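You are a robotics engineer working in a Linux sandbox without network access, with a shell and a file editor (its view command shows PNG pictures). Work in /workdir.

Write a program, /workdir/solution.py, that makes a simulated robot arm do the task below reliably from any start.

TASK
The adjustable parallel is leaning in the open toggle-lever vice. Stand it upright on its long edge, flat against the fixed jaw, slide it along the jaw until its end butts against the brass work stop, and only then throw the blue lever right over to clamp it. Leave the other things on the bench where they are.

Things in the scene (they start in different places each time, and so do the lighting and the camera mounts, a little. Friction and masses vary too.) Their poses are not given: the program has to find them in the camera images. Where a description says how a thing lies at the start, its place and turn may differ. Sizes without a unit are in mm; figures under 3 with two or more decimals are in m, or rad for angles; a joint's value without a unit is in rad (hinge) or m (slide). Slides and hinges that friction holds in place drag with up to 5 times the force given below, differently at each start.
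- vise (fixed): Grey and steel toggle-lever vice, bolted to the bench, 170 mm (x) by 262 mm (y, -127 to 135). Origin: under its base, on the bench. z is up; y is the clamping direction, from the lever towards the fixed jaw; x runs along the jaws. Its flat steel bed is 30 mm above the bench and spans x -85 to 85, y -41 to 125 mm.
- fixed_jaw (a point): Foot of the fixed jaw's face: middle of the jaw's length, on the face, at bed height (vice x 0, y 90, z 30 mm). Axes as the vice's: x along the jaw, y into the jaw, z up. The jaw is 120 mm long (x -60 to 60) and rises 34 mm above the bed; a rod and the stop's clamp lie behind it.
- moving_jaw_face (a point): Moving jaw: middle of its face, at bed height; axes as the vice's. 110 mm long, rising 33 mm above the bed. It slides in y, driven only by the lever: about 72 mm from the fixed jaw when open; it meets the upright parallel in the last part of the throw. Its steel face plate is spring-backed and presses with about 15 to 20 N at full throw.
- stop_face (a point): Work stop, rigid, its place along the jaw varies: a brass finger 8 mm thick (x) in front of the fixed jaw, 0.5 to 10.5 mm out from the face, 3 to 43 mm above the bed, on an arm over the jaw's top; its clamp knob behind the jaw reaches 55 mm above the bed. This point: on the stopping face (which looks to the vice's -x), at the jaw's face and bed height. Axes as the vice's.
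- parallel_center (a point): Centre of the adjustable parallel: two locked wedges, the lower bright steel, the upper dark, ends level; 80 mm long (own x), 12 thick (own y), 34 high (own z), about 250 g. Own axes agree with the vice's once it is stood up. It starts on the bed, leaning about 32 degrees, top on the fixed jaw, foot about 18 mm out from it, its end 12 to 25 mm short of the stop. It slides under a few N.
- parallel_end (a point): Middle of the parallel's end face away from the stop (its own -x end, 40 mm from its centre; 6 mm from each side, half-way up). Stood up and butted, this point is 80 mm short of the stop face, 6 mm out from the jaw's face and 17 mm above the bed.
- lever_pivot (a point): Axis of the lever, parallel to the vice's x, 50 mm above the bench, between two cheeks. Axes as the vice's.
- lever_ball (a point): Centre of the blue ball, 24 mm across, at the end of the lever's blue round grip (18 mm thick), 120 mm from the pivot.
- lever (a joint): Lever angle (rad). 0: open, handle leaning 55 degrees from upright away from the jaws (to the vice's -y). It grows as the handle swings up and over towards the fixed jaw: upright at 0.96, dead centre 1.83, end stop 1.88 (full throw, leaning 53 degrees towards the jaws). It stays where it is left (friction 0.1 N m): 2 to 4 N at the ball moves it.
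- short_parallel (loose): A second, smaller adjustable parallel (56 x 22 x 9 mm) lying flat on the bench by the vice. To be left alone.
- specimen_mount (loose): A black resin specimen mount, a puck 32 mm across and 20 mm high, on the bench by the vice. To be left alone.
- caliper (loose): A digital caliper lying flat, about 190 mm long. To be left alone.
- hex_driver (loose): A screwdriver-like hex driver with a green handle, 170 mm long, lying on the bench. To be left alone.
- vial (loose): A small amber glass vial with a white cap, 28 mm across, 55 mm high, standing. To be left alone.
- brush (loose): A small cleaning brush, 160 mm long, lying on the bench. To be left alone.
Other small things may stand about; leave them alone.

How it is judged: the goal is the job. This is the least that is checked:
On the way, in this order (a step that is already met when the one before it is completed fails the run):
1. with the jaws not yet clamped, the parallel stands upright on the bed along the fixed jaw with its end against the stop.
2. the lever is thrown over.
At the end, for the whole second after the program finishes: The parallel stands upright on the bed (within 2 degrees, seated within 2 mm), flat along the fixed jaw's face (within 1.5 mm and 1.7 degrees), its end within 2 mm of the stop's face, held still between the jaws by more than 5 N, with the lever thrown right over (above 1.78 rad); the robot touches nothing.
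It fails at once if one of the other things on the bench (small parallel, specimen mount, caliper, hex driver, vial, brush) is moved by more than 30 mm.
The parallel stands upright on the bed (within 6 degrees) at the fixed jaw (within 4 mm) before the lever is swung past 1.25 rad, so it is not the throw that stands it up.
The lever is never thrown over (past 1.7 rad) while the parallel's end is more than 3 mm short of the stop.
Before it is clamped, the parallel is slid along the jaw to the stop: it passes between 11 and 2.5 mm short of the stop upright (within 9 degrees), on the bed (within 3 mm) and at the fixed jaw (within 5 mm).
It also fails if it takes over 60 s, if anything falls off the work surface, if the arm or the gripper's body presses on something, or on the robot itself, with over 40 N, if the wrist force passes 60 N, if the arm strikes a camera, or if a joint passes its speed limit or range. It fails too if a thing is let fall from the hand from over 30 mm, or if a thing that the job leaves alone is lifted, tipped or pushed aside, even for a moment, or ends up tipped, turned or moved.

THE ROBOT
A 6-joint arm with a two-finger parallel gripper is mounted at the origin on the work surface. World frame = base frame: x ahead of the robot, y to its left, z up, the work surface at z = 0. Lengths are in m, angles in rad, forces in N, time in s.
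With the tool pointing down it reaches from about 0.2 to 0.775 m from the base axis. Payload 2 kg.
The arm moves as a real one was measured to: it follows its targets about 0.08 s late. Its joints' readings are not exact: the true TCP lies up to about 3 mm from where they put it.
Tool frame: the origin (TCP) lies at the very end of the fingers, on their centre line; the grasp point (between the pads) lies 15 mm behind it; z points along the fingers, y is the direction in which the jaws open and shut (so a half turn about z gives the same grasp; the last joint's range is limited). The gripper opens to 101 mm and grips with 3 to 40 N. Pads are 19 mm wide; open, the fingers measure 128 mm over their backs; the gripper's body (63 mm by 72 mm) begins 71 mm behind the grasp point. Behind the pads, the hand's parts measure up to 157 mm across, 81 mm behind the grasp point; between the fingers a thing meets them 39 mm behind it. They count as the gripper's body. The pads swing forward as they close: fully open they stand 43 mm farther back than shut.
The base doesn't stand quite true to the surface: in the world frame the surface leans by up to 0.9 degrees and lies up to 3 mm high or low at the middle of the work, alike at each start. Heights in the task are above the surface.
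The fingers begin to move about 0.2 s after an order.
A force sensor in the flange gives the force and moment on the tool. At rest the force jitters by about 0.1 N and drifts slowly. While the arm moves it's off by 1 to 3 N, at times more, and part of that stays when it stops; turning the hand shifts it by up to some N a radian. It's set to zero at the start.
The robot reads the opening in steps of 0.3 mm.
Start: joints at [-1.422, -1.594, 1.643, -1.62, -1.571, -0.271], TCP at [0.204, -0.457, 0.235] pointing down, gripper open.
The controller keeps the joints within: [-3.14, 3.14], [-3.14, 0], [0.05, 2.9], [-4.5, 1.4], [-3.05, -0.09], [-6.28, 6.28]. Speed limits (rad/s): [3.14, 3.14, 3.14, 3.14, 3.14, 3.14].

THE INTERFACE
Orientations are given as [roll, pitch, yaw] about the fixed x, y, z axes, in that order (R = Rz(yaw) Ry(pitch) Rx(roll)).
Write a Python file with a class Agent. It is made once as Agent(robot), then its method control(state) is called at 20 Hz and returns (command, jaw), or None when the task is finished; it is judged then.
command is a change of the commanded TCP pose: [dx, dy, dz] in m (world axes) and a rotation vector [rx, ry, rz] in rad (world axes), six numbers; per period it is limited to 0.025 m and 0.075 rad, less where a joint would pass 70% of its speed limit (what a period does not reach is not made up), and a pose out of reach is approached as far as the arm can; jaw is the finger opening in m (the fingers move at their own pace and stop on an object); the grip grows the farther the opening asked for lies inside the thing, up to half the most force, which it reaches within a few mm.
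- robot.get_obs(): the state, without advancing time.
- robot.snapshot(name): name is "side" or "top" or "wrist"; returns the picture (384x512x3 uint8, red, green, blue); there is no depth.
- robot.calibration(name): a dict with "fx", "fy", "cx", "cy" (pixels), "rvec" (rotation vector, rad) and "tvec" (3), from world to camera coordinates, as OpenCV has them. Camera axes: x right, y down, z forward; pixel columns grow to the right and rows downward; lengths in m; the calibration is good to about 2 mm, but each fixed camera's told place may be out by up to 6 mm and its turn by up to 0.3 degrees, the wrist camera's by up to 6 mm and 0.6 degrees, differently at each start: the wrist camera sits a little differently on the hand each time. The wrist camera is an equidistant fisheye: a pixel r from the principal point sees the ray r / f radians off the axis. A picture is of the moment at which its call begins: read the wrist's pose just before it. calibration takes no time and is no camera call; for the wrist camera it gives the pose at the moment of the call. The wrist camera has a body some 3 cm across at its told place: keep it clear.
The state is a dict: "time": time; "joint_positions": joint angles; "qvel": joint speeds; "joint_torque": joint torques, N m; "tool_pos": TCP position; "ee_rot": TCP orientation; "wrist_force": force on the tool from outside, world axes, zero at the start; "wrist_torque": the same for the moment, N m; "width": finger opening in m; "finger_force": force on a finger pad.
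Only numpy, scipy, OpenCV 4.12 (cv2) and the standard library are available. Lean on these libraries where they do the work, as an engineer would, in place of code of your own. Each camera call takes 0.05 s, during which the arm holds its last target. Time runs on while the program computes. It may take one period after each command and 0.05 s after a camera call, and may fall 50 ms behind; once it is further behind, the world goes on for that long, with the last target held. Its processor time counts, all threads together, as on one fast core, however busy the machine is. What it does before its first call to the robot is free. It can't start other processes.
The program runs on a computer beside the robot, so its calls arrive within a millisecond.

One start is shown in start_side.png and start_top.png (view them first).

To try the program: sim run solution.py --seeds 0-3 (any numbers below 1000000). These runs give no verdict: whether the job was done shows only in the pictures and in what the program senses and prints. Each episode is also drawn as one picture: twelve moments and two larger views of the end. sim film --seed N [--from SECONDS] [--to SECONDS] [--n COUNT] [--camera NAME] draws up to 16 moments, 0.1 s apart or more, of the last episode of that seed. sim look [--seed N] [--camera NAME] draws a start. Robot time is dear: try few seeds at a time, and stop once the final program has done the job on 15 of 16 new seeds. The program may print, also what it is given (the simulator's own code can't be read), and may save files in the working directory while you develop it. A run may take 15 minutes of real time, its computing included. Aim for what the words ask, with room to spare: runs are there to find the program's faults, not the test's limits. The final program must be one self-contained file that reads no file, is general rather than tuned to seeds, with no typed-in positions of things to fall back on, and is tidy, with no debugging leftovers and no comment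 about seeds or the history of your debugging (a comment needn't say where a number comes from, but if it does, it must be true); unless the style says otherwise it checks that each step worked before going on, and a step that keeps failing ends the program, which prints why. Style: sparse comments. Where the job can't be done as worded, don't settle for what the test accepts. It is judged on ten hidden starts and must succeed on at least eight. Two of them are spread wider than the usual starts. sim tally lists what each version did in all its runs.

View /workdir/start_side.png

View /workdir/start_top.png

```bash
cd /workdir; ls -la; sim --help; sim run --help; sim look --help; sim film --help; nproc; python3 -c "import cv2,scipy,numpy;print(cv2.__version__,scipy.__version__,numpy.__version__)"; python3 -c "import matplotlib"
```

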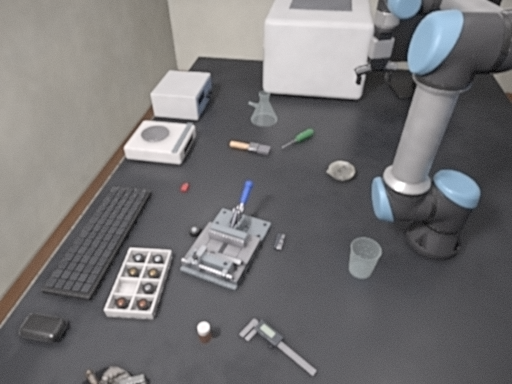

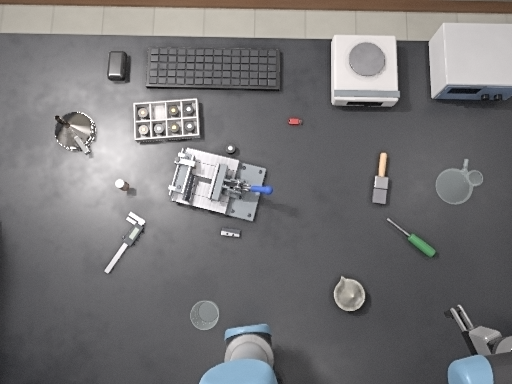

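```text
total 528
drwxr-xr-x  3 agent agent   4096 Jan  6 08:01 .
drwxr-xr-x 23 root  root    4096 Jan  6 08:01 ..
drwxr-xr-x  2 agent agent   4096 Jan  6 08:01 pics
-rw-r--r--  1 agent agent 276668 Jan  1  1970 start_side.png
-rw-r--r--  1 agent agent 249138 Jan  1  1970 start_top.png
usage: sim [-h] {run,look,film,tally} ...

positional arguments:
  {run,look,film,tally}

options:
  -h, --help            show this help message and exit
usage: sim run [-h] [--seeds SEEDS] [--film] program

positional arguments:
  program

options:
  -h, --help     show this help message and exit
  --seeds SEEDS
  --film
usage: sim look [-h] [--seed SEED] [--camera CAMERA]

options:
  -h, --help       show this help message and exit
  --seed SEED
  --camera CAMERA
usage: sim film [-h] [--seed SEED] [--from START] [--to STOP] [--n N]
                [--camera CAMERA]

options:
  -h, --help       show this help message and exit
  --seed SEED
  --from START
  --to STOP
  --n N
  --camera CAMERA
4
4.12.0 1.16.1 2.3.5
Traceback (most recent call last):
  File "<string>", line 1, in <module>
    import matplotlib
ModuleNotFoundError: No module named 'matplotlib'
```

```bash
cd /workdir; for s in 0 1 2 3 4 5; do sim look --seed $s --camera top; done; sim look --seed 0 --camera wrist; sim look --seed 0; ls pics; sim tally
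```

```text
picture: /workdir/pics/look_1.png
picture: /workdir/pics/look_2.png
picture: /workdir/pics/look_3.png
picture: /workdir/pics/look_4.png
picture: /workdir/pics/look_5.png
picture: /workdir/pics/look_6.png
picture: /workdir/pics/look_7.png
picture: /workdir/pics/look_8.png
look_1.png
look_2.png
look_3.png
look_4.png
look_5.png
look_6.png
look_7.png
look_8.png
no runs yet
```

```bash
cd /workdir; python3 -c "
import cv2,numpy as np
I=[cv2.imread(f'pics/look_{i}.png') for i in range(1,9)]
print([i.shape for i in I])
I=[cv2.resize(i,(512,384)) for i in I]
cv2.imwrite('m.png',np.vstack([np.hstack(I[:3]),np.hstack(I[3:6]),np.hstack(I[6:]+[I[0]*0])]))"
```

View /workdir/m.png

```text
[(384, 512, 3), (384, 512, 3), (384, 512, 3), (384, 512, 3), (384, 512, 3), (384, 512, 3), (384, 512, 3), (384, 512, 3)]
```

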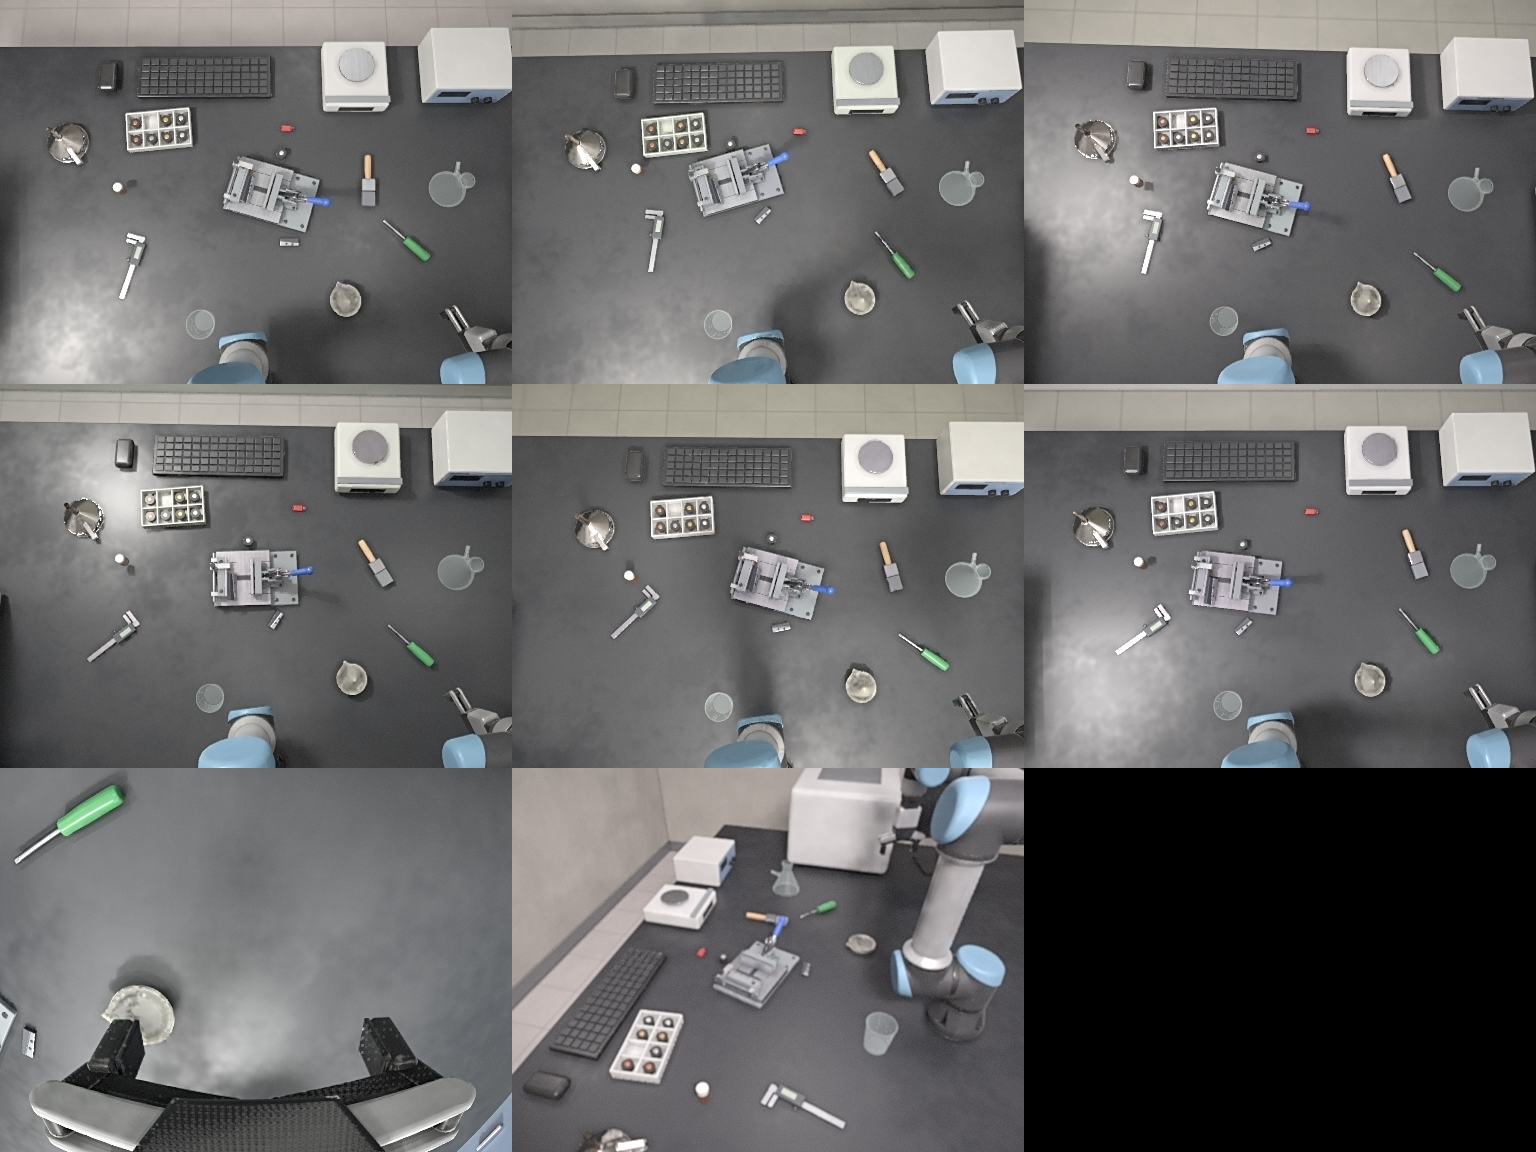

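```bash
cd /workdir; mkdir -p d; cat > p0.py <<'E'
import numpy as np, cv2, pickle
from scipy.spatial.transform import Rotation as Rot
class Agent:
    def __init__(s,r): s.r=r
    def control(s,st):
        print(st)
        Rt=Rot.from_euler('xyz',st['ee_rot']).as_matrix()
        print(Rt)
        for n in ('top','side','wrist'):
            c=s.r.calibration(n); print(n,c)
            R=cv2.Rodrigues(np.array(c['rvec'],float))[0]; p=-R.T@np.array(c['tvec'])
            print(p,R)
        print('in tool',Rt.T@(p-st['tool_pos']),Rt.T@R.T)
        return None
E
sim run p0.py --seeds 0
```

```text
seed 0: ran (1.3 s)
  peaks (forces smoothed over 0.04 s; joint_speed as a share of its limit): {'wrist_N': 0.02, 'joint_speed': 0.0}
  printed:
    {'time': 0.0, 'joint_positions': array([-1.4223  , -1.5939  ,  1.6434  , -1.6203  , -1.5708  , -0.271308]), 'qvel': array([ 0.00080267, -0.00042173, -0.00138873, -0.00104647, -0.0008666 ,
           -0.00024558]), 'joint_torque': array([-2.92458095e-01, -2.13820201e+01, -2.25090771e+01, -2.44728311e+00,
           -2.72113556e-02,  1.72037006e-02]), 'tool_pos': array([ 0.20379258, -0.45657631,  0.23499387]), 'ee_rot': array([ 3.14158813e+00, -2.55445470e-06, -1.15099200e+00]), 'wrist_force': array([0., 0., 0.]), 'wrist_torque': array([-8.06386705e-05, -1.13461186e-03,  6.86338511e-04]), 'finger_force': 0.0, 'width': 0.10082}
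    [[ 4.07581778e-01 -9.13168711e-01 -3.08932524e-06]
     [-9.13168711e-01 -4.07581778e-01 -4.17623527e-06]
     [ 2.55445470e-06  4.52323254e-06 -1.00000000e+00]]
    top {'fx': 398.38175325829485, 'fy': 398.38175325829485, 'cx': 258.575285622219, 'cy': 200.3564732865145, 'rvec': array([ 2.11343658, -2.12969772,  0.19597458]), 'tvec': array([-0.00911907,  0.5686122 ,  1.13090008])}
    [ 0.34773963 -0.01652162  1.21702184] [[-0.00728848 -0.99996544 -0.0039995 ]
     [-0.98244301  0.00790628 -0.18639535]
     [ 0.18642053  0.00257074 -0.98246668]]
    side {'fx': 381.5403639536249, 'fy': 381.5403639536249, 'cx': 251.6024694327304, 'cy': 191.93486713923087, 'rvec': array([ 0.3299409 , -2.75512175,  1.25646451]), 'tvec': array([0.54271264, 0.16471515, 1.09745151])}
    [0.36068088 0.82823389 0.84261843] [[-0.97202447 -0.23486234  0.00284703]
     [-0.15613912  0.63706262 -0.7548323 ]
     [ 0.17546794 -0.73416    -0.65591165]]
    wrist {'fx': 348.621033764518, 'fy': 348.621033764518, 'cx': 247.39469060541285, 'cy': 193.3237906858904, 'rvec': array([-0.62636957,  2.9348695 ,  0.59255529]), 'tvec': array([1.00148447e-05, 3.84148768e-01, 6.04416604e-01])}
    [ 0.24031265 -0.53727085  0.40801909] [[-9.12866157e-01 -4.08258958e-01  4.32160645e-05]
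     [-3.76261083e-01  8.41360049e-01  3.87995960e-01]
     [-1.58439186e-01  3.54172120e-01 -9.21661073e-01]]
    in tool [ 0.08857308 -0.00045858 -0.17302499] [[ 7.41694505e-04 -9.21659842e-01 -3.87998178e-01]
     [ 9.99999724e-01  6.68578206e-04  3.23436099e-04]
     [-3.86909385e-05 -3.87998311e-01  9.21660083e-01]]
1 run
```

```bash
cd /workdir; cat > p1.py <<'E'
import numpy as np, cv2, pickle, os, time
from scipy.spatial.transform import Rotation as Rot
def down(yaw): return Rot.from_euler('xyz',[np.pi,0,yaw])
class Agent:
    def __init__(s,r):
        s.r=r; s.g=s.run(); s.jaw=0.1; s.D=[]
    def control(s,st):
        s.st=st
        return next(s.g,None)
    def shot(s,n):
        st=s.r.get_obs(); c=s.r.calibration(n); im=s.r.snapshot(n)
        s.D.append((n,st,c,im)); return c,im
    def move(s,p,R,v=0.3):
        d=np.array(p)-s.p; w=(R*s.R.inv()).as_rotvec()
        n=int(max(np.linalg.norm(d)/v,np.linalg.norm(w)/0.9,0.2)*1.5*20)+1
        u=np.linspace(0,1,n+1); u=np.diff(u*u*(3-2*u))
        for k in u: yield np.r_[d*k,w*k],s.jaw
        s.p=np.array(p); s.R=R
        for k in range(8): yield np.zeros(6),s.jaw
    def run(s):
        s.p=s.st['tool_pos'].copy(); s.R=Rot.from_euler('xyz',s.st['ee_rot'])
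        s.shot('side'); c,im=s.shot('top')
        h=cv2.cvtColor(im,cv2.COLOR_RGB2HSV)
        m=cv2.inRange(h,(108,110,80),(125,255,255))
        n,l,stt,ce=cv2.connectedComponentsWithStats(m); k=1+np.argmax(stt[1:,4])
        y,x=np.nonzero(l==k)
        R=cv2.Rodrigues(c['rvec'])[0]; o=-R.T@c['tvec']
        d=np.c_[(x-c['cx'])/c['fx'],(y-c['cy'])/c['fy'],np.ones(len(x))]@R
        P=o+d*((0.105-o[2])/d[:,2:]); b=P.mean(0)
        a=np.linalg.svd(P[:,:2]-b[:2])[2][0]; a*=np.sign(a[1]); yaw=np.arctan2(a[1],a[0])-np.pi/2
        print(b,yaw,stt[1:,4])
        Rv=Rot.from_euler('z',yaw); O=np.r_[b[:2]+a*0.14,0]
        s.jaw=0.1
        for p,yw,j in [((0,-0.04,0.2),0,.1),((0,0.03,0.14),0,.1),((-0.06,0.03,0.14),0,.1),((0.06,0.03,0.14),0,.1),((0,0.04,0.17),np.pi/2,.1),((0,0.04,0.17),-np.pi/2,.1),((0,0.04,0.14),0,.04),((0,0.04,0.11),0,0.)]:
            s.jaw=j
            yield from s.move(O+Rv.apply(p),down(yaw-np.pi/2+yw))
            for k in range(10*(j<.1)): yield np.zeros(6),s.jaw
            s.shot('wrist'); print(s.st['time'],s.st['tool_pos']-s.p,s.st['wrist_force'],s.st['width'])
        s.shot('side')
        pickle.dump(s.D,open(f'd/e{len(os.listdir("d"))}.pkl','wb'))
E
sim run p1.py --seeds 0-1; cat > show.py <<'E'
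import pickle,sys,cv2,numpy as np
D=pickle.load(open(sys.argv[1],'rb'))
I=[d[3][...,::-1] for d in D if d[0]=='wrist']+[D[-1][3][...,::-1]]
while len(I)%3: I.append(I[0]*0)
cv2.imwrite('m.png',np.vstack([np.hstack(I[i:i+3]) for i in range(0,len(I),3)]))
E
python3 show.py d/e0.pkl
```

View /workdir/m.png

```text
seed 0: ran (21.1 s)
  peaks (forces smoothed over 0.04 s; joint_speed as a share of its limit): {'wrist_N': 1.77, 'joint_speed': 0.31}
  printed:
    [ 0.55663334 -0.18784025  0.105     ] -0.20266419848156425 [121]
    3.15 [ 9.71684987e-08 -2.45986663e-06  1.34849955e-06] [ 3.044327   -1.96567036 -0.5716651 ] 0.099968
    4.1 [ 1.62117155e-06  6.50433283e-06 -6.19130100e-06] [ 2.76019025 -2.04558905  0.15699049] 0.099968
    4.9 [ 5.37259856e-07 -7.61418924e-07  7.42369790e-06] [ 3.24270421 -1.47993611 -0.32662208] 0.099968
    6.0 [-1.49112435e-06 -1.84435606e-06 -1.41227763e-05] [ 3.27269126 -1.60201794 -0.11895083] 0.099968
    9.1 [1.73376524e-07 7.83313710e-07 6.19414044e-07] [-5.05385194 -1.21975571 -0.30982448] 0.099968
    14.8 [1.73376524e-07 7.83313710e-07 6.19414044e-07] [  3.11512728 -10.57451717  -0.37371704] 0.099968
    18.4 [6.17789768e-07 6.71075831e-07 6.35167951e-07] [ 2.84313608 -2.01320888 -0.45270616] 0.040044
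    19.7 [-1.34469599e-06  1.16670741e-06 -6.09906985e-06] [ 3.75371378 -1.95206342 -0.13229092] -0.0
seed 1: ran (21.85 s)
  peaks (forces smoothed over 0.04 s; joint_speed as a share of its limit): {'wrist_N': 1.76, 'joint_speed': 0.29}
  printed:
    [ 0.67976701 -0.02569885  0.105     ] 0.4624788441736065 [103]
    3.9 [-3.02471338e-07 -1.32449017e-06 -7.51913178e-06] [ 0.30516163  0.61741128 -0.39841635] 0.099968
    4.85 [-1.84224208e-06  5.02953339e-07 -7.39291982e-06] [0.52309618 0.3986683  0.15212771] 0.099968
    5.65 [-3.49357892e-06 -6.01717951e-06  2.56572326e-06] [0.33156802 0.37438951 0.109643  ] 0.099968
    6.75 [-1.47035711e-06  7.89888037e-07 -9.71396950e-06] [0.46748863 0.4905745  0.00103463] 0.099968
    9.85 [-8.48623707e-07 -4.54098509e-06 -7.38807156e-06] [1.12749289 6.19703452 0.10017386] 0.099968
    15.55 [ 3.97163435e-06 -5.27846616e-07 -1.55744101e-06] [-5.00413614  0.53574304 -0.27522303] 0.099968
    19.15 [-3.32349994e-06  2.65049712e-06 -3.65697016e-06] [ 0.35216253 -0.10809315  0.47354252] 0.040044
    20.45 [-8.29384664e-07  2.65630343e-06 -5.38276849e-07] [0.04656158 0.3107256  0.18534547] -0.0
seed 0 drawn, picture: /workdir/pics/film_3_0.png
seed 1 drawn, picture: /workdir/pics/film_3_1.png
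2 run
```

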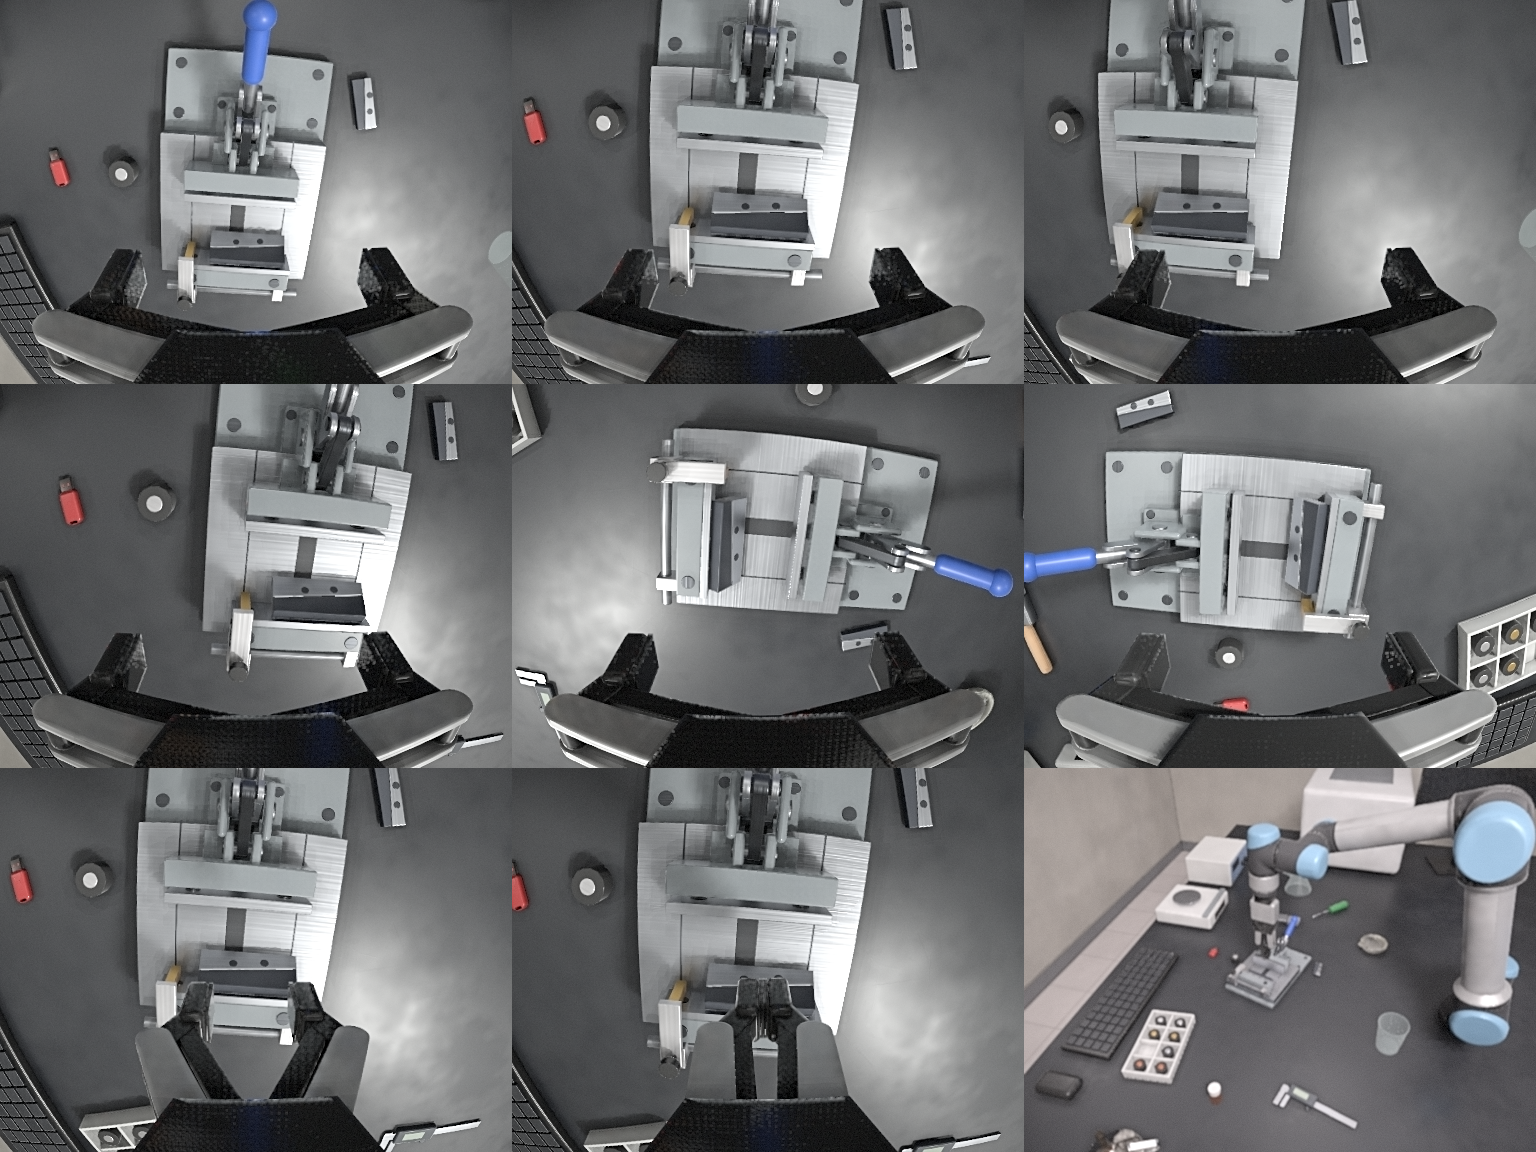

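```bash
cd /workdir; python3 show.py d/e1.pkl; python3 -c "
import pickle,cv2,numpy as np
D=pickle.load(open('d/e0.pkl','rb'))
a=cv2.resize(D[3][3][:320,110:380,::-1],None,fx=3,fy=3,interpolation=cv2.INTER_CUBIC)
b=cv2.resize(D[2][3][:320,110:380,::-1],None,fx=3,fy=3,interpolation=cv2.INTER_CUBIC)
cv2.imwrite('z.png',np.hstack([a,b]))"
```

View /workdir/m.png

View /workdir/z.png

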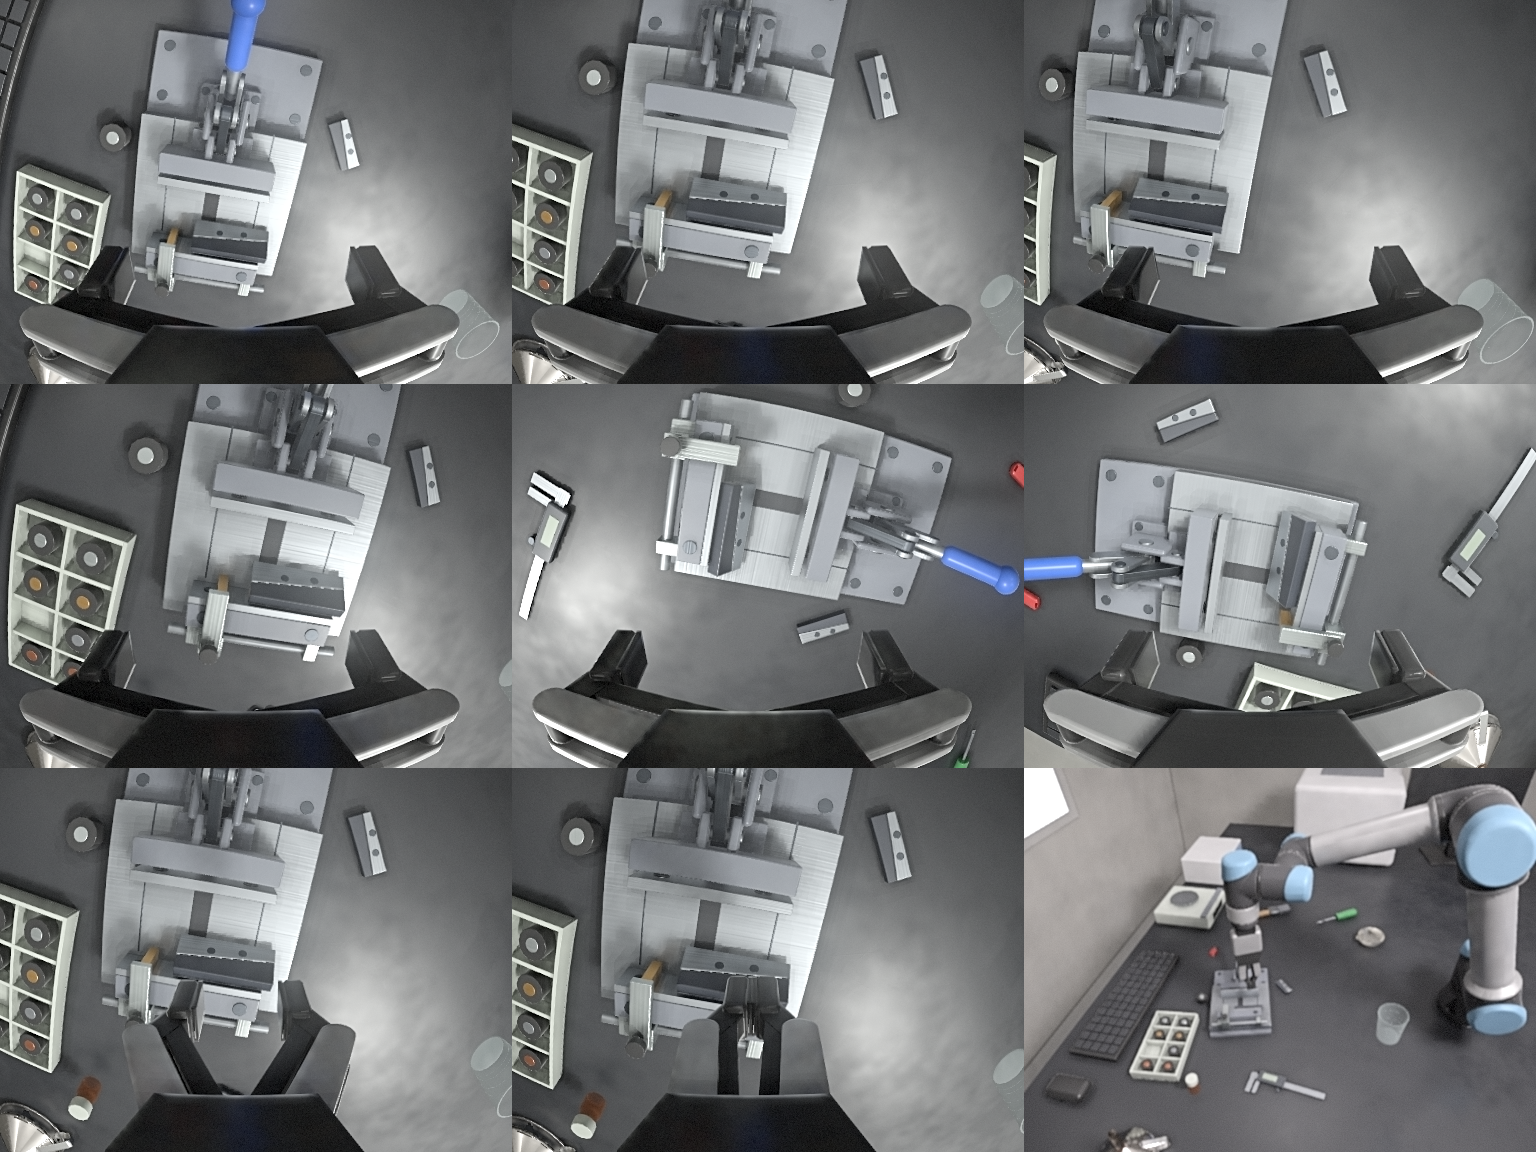

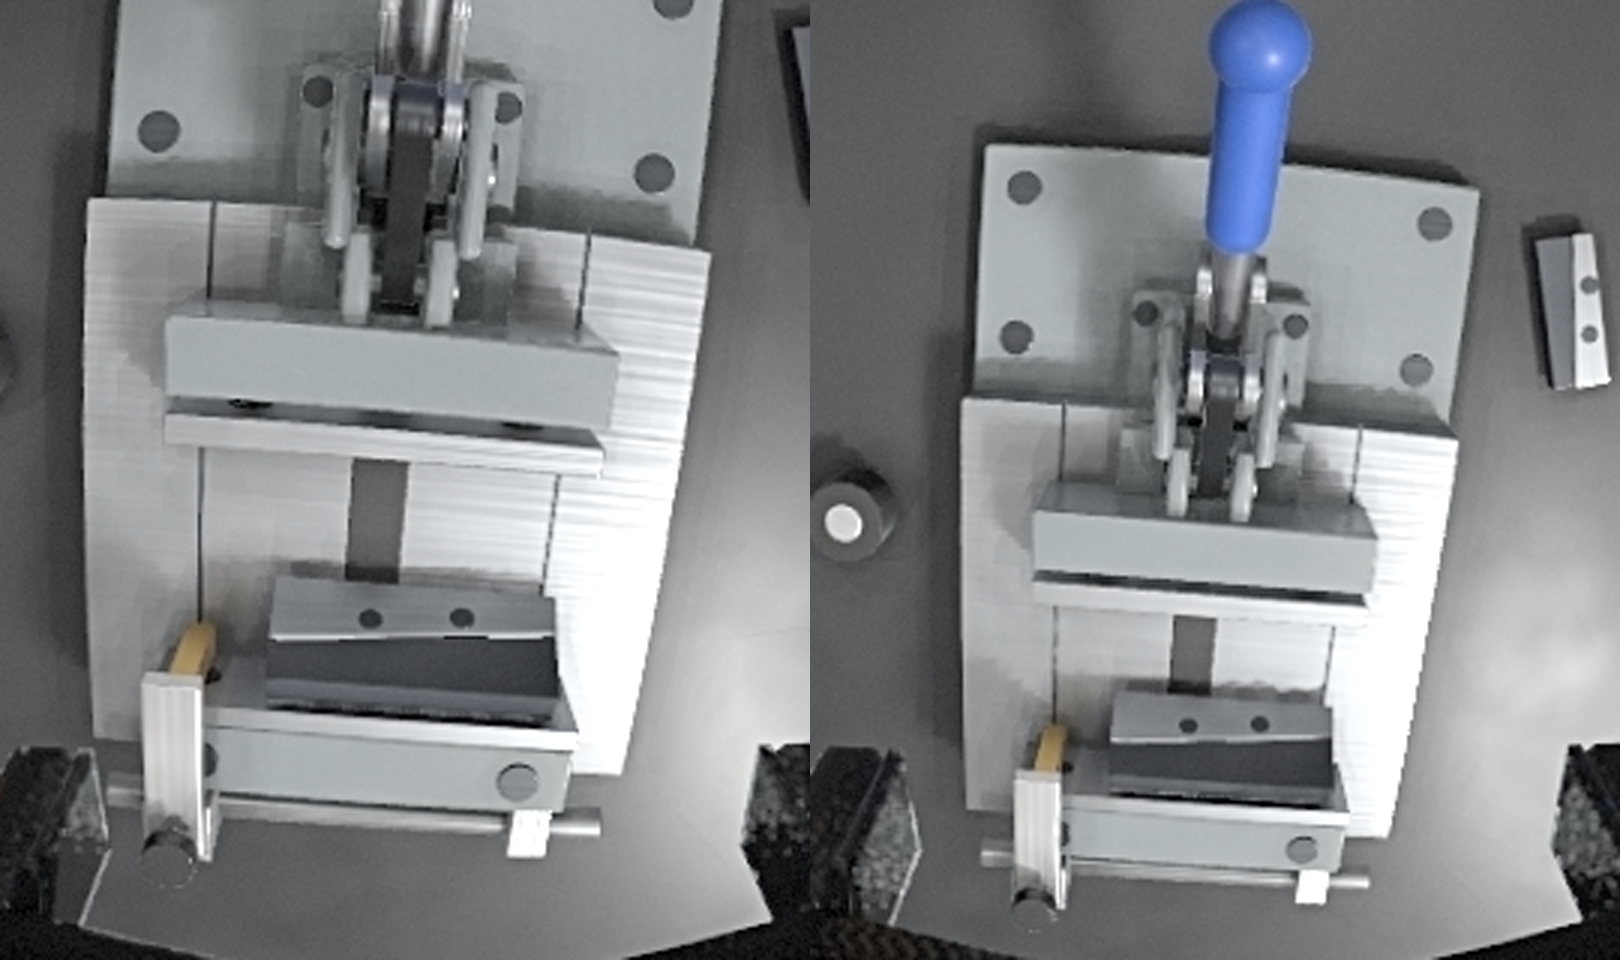

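```bash
cd /workdir; cat > ba.py <<'E'
import pickle,cv2,numpy as np
from scipy.spatial.transform import Rotation as Rot
from scipy.optimize import least_squares
# approximate pixel picks: bolts (+x far, -x far, +x near, -x near), jaw bolt, ball, small bolts
picks={0:[{0:(181,62),1:(318,74),2:(179,112),3:(312,123),4:(274,283),5:(260,16)},
 {2:(163,44),3:(328,58),4:(282,261)},{2:(97,50),3:(258,43)},{2:(234,41),3:(391,64),4:(351,259)},
 {0:(366,80),1:(384,214),2:(366,80),3:(342,210),4:(176,198),5:(487,199)},
 {0:(94,210),1:(94,83),2:(140,216),3:(143,83),4:(326,134)},{2:(163,31),3:(336,45)}],
 1:[{0:(170,45),1:(306,70),2:(162,95),3:(295,119),4:(241,277)},{2:(143,24),3:(306,51),4:(239,251)},{2:(79,32),3:(235,30),4:(168,250)},{2:(213,19),3:(373,55),4:(311,251)},
 {0:(425,83),1:(385,211),2:(381,68),3:(345,199),4:(179,165),5:(494,196)},{0:(80,218),1:(89,93),2:(124,225),3:(134,97),4:(307,169)},{2:(140,10),3:(314,38)}]}
picks[0][4][0]=(412,88)
def refine(im,p,k):
    x,y=p
    if k==5:
        h=im[...,2].astype(float)-im[...,0]; m=(h>45).astype(np.uint8)
        m=cv2.resize(h,None,fx=4,fy=4,interpolation=cv2.INTER_CUBIC)>45
        d=cv2.distanceTransform(m.astype(np.uint8),cv2.DIST_L2,0); j,i=np.unravel_index(d.argmax(),d.shape)
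        return np.array([i+.5,j+.5])/4-.5
    g=im.mean(2).astype(np.float32); w=cv2.resize(cv2.getRectSubPix(g,(21,21),(x,y)),None,fx=4,fy=4,interpolation=cv2.INTER_CUBIC)
    t=(w[38:46,38:46].mean()+np.percentile(w,70))/2
    n,l,s,c=cv2.connectedComponentsWithStats((w<t).astype(np.uint8)); 
    return (c[l[42,42]]+.5)/4-.5-10+p
def proj(c,dm,P):
    Q=Rot.from_rotvec(c['rvec']).apply(P)+c['tvec']; Q=Rot.from_rotvec(dm[3:]).apply(Q)+dm[:3]
    r=np.hypot(Q[...,0],Q[...,1]); th=np.arctan2(r,Q[...,2])
    return Q[...,:2]*(th/r*c['fx'])[...,None]+[c['cx'],c['cy']]
if __name__=='__main__':
  for s in (0,1):
    D=[d for d in pickle.load(open(f'd/e{s}.pkl','rb')) if d[0]=='wrist']
    print(D[0][2])
    obs=[(D[v][2],k,refine(D[v][3],p,k)) for v,pk in enumerate(picks[s]) for k,p in pk.items()]
    def res(x): 
        P=x[6:].reshape(-1,3)
        return np.r_[np.concatenate([proj(c,x[:6],P[k])-u for c,k,u in obs]),x[:3]/.006*.3,x[3:6]/.01*.3]
    x0=np.r_[np.zeros(6),np.tile(np.r_[D[0][1]['tool_pos'][:2],.03],6)]
    r=least_squares(res,x0,loss='soft_l1',f_scale=.5); print(np.round(r.fun,1)); x=r.x; P=x[6:].reshape(-1,3)
    print('mount',x[:3]*1e3,np.degrees(x[3:6])); print(P)
    ex=P[0]-P[1]+P[2]-P[3]; ex/=np.linalg.norm(ex); ey=P[2]+P[3]-P[0]-P[1]; ey-=ex*(ey@ex); ey/=np.linalg.norm(ey); R=np.c_[ex,ey,np.cross(ex,ey)]
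    print(R); print(np.round((P-P[:4].mean(0))@R*1e3,1))
    pickle.dump((x[:6],R,P[:4].mean(0)),open(f'ba{s}.pkl','wb'))
E
python3 ba.py
```

```text
{'fx': 348.621033764518, 'fy': 348.621033764518, 'cx': 247.39469060541285, 'cy': 193.3237906858904, 'rvec': array([-0.30650674, -3.02549962, -0.61087943]), 'tvec': array([ 0.58344847, -0.08855425,  0.36747568])}
[-0.1 -0.  -0.1 -0.  -0.2 -0.1  0.  -0.3 -0.2  0.1  0.   0.   0.   0.1
  0.1 -0.2  0.  -0.2  0.1 -0.1 -0.1  6.1 -0.   0.2 -0.   0.   1.8 -0.3
  0.   0.   0.1  0.1  2.8 -0.   0.3  0.  -0.6 -0.1  0.  -0.   0.  -0.
  0.1 -0.1  0.3 -0.1 -3.1 -1.4 -0.   0.2  0.1  0.1 -5.3  0.9  0.2  0.1
  0.  -0.1 -0.3 -0. ]
mount [3.01150765 1.37520871 0.59374783] [-0.2093577  -0.50950044 -0.04617345]
[[ 0.62595365 -0.1866407   0.01504464]
 [ 0.49178308 -0.14674437  0.01353825]
 [ 0.64121551 -0.13659972  0.01505535]
 [ 0.50637083 -0.09689692  0.01355115]
 [ 0.57793417  0.05580211  0.06794829]
 [ 0.545432   -0.20517543  0.12096947]]
[[ 9.58848762e-01  2.83728776e-01 -1.03456711e-02]
 [-2.83714478e-01  9.58904553e-01  2.85529335e-03]
 [ 1.07306400e-02  1.97422184e-04  9.99942406e-01]]
[[ 69.9 -26.2   0. ]
 [-70.1 -26.   -0. ]
 [ 70.4  26.2  -0. ]
 [-70.2  26.    0. ]
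 [-44.3 192.7  54.1]
 [ -0.9 -66.8 106.7]]
{'fx': 348.621033764518, 'fy': 348.621033764518, 'cx': 247.39469060541285, 'cy': 193.3237906858904, 'rvec': array([-0.68713149,  2.91347541,  0.5882409 ]), 'tvec': array([0.59710038, 0.14586921, 0.46616636])}
[  0.   -0.1  -0.   -0.1  -0.2  -0.    0.7  -2.5  -0.3  -0.3   0.   -0.1
   0.4  -1.2  -0.1  -0.5  -0.   -0.3  -0.1  22.4  -0.1  -0.4   0.1   0.2
   0.6  -0.9   3.1   1.5  -0.2   0.1  -0.1   0.1  -0.1   0.   -0.2   0.
  -0.6   0.1  -0.   -0.   -0.    0.2  -0.    0.    0.1   0.2   0.3   1.
   0.    0.1   0.1   0.  -10.7   4.   -0.2   0.    0.   -0.1  -0.1  -0. ]
mount [-3.35858137  0.96768217  0.38288973] [-0.21731424 -0.23941961 -0.00989729]
[[ 0.74755006  0.00448229  0.01629715]
 [ 0.61245863 -0.03282625  0.01454576]
 [ 0.73390269  0.05499409  0.01651498]
 [ 0.5989413   0.01845582  0.0162549 ]
 [ 0.57787563  0.18526044  0.06679295]
 [ 0.68979054 -0.08228723  0.09409055]]
[[ 0.96456096 -0.26385162 -0.00211697]
 [ 0.26376229  0.96439076 -0.01949148]
 [ 0.00718444  0.01824235  0.99980778]]
[[ 69.9 -26.2   0.4]
 [-70.2 -26.5  -0.4]
 [ 70.1  26.2  -0.4]
 [-69.7  26.5   0.4]
 [-45.7 193.9  47.7]
 [ -8.1 -93.2  80. ]]
```

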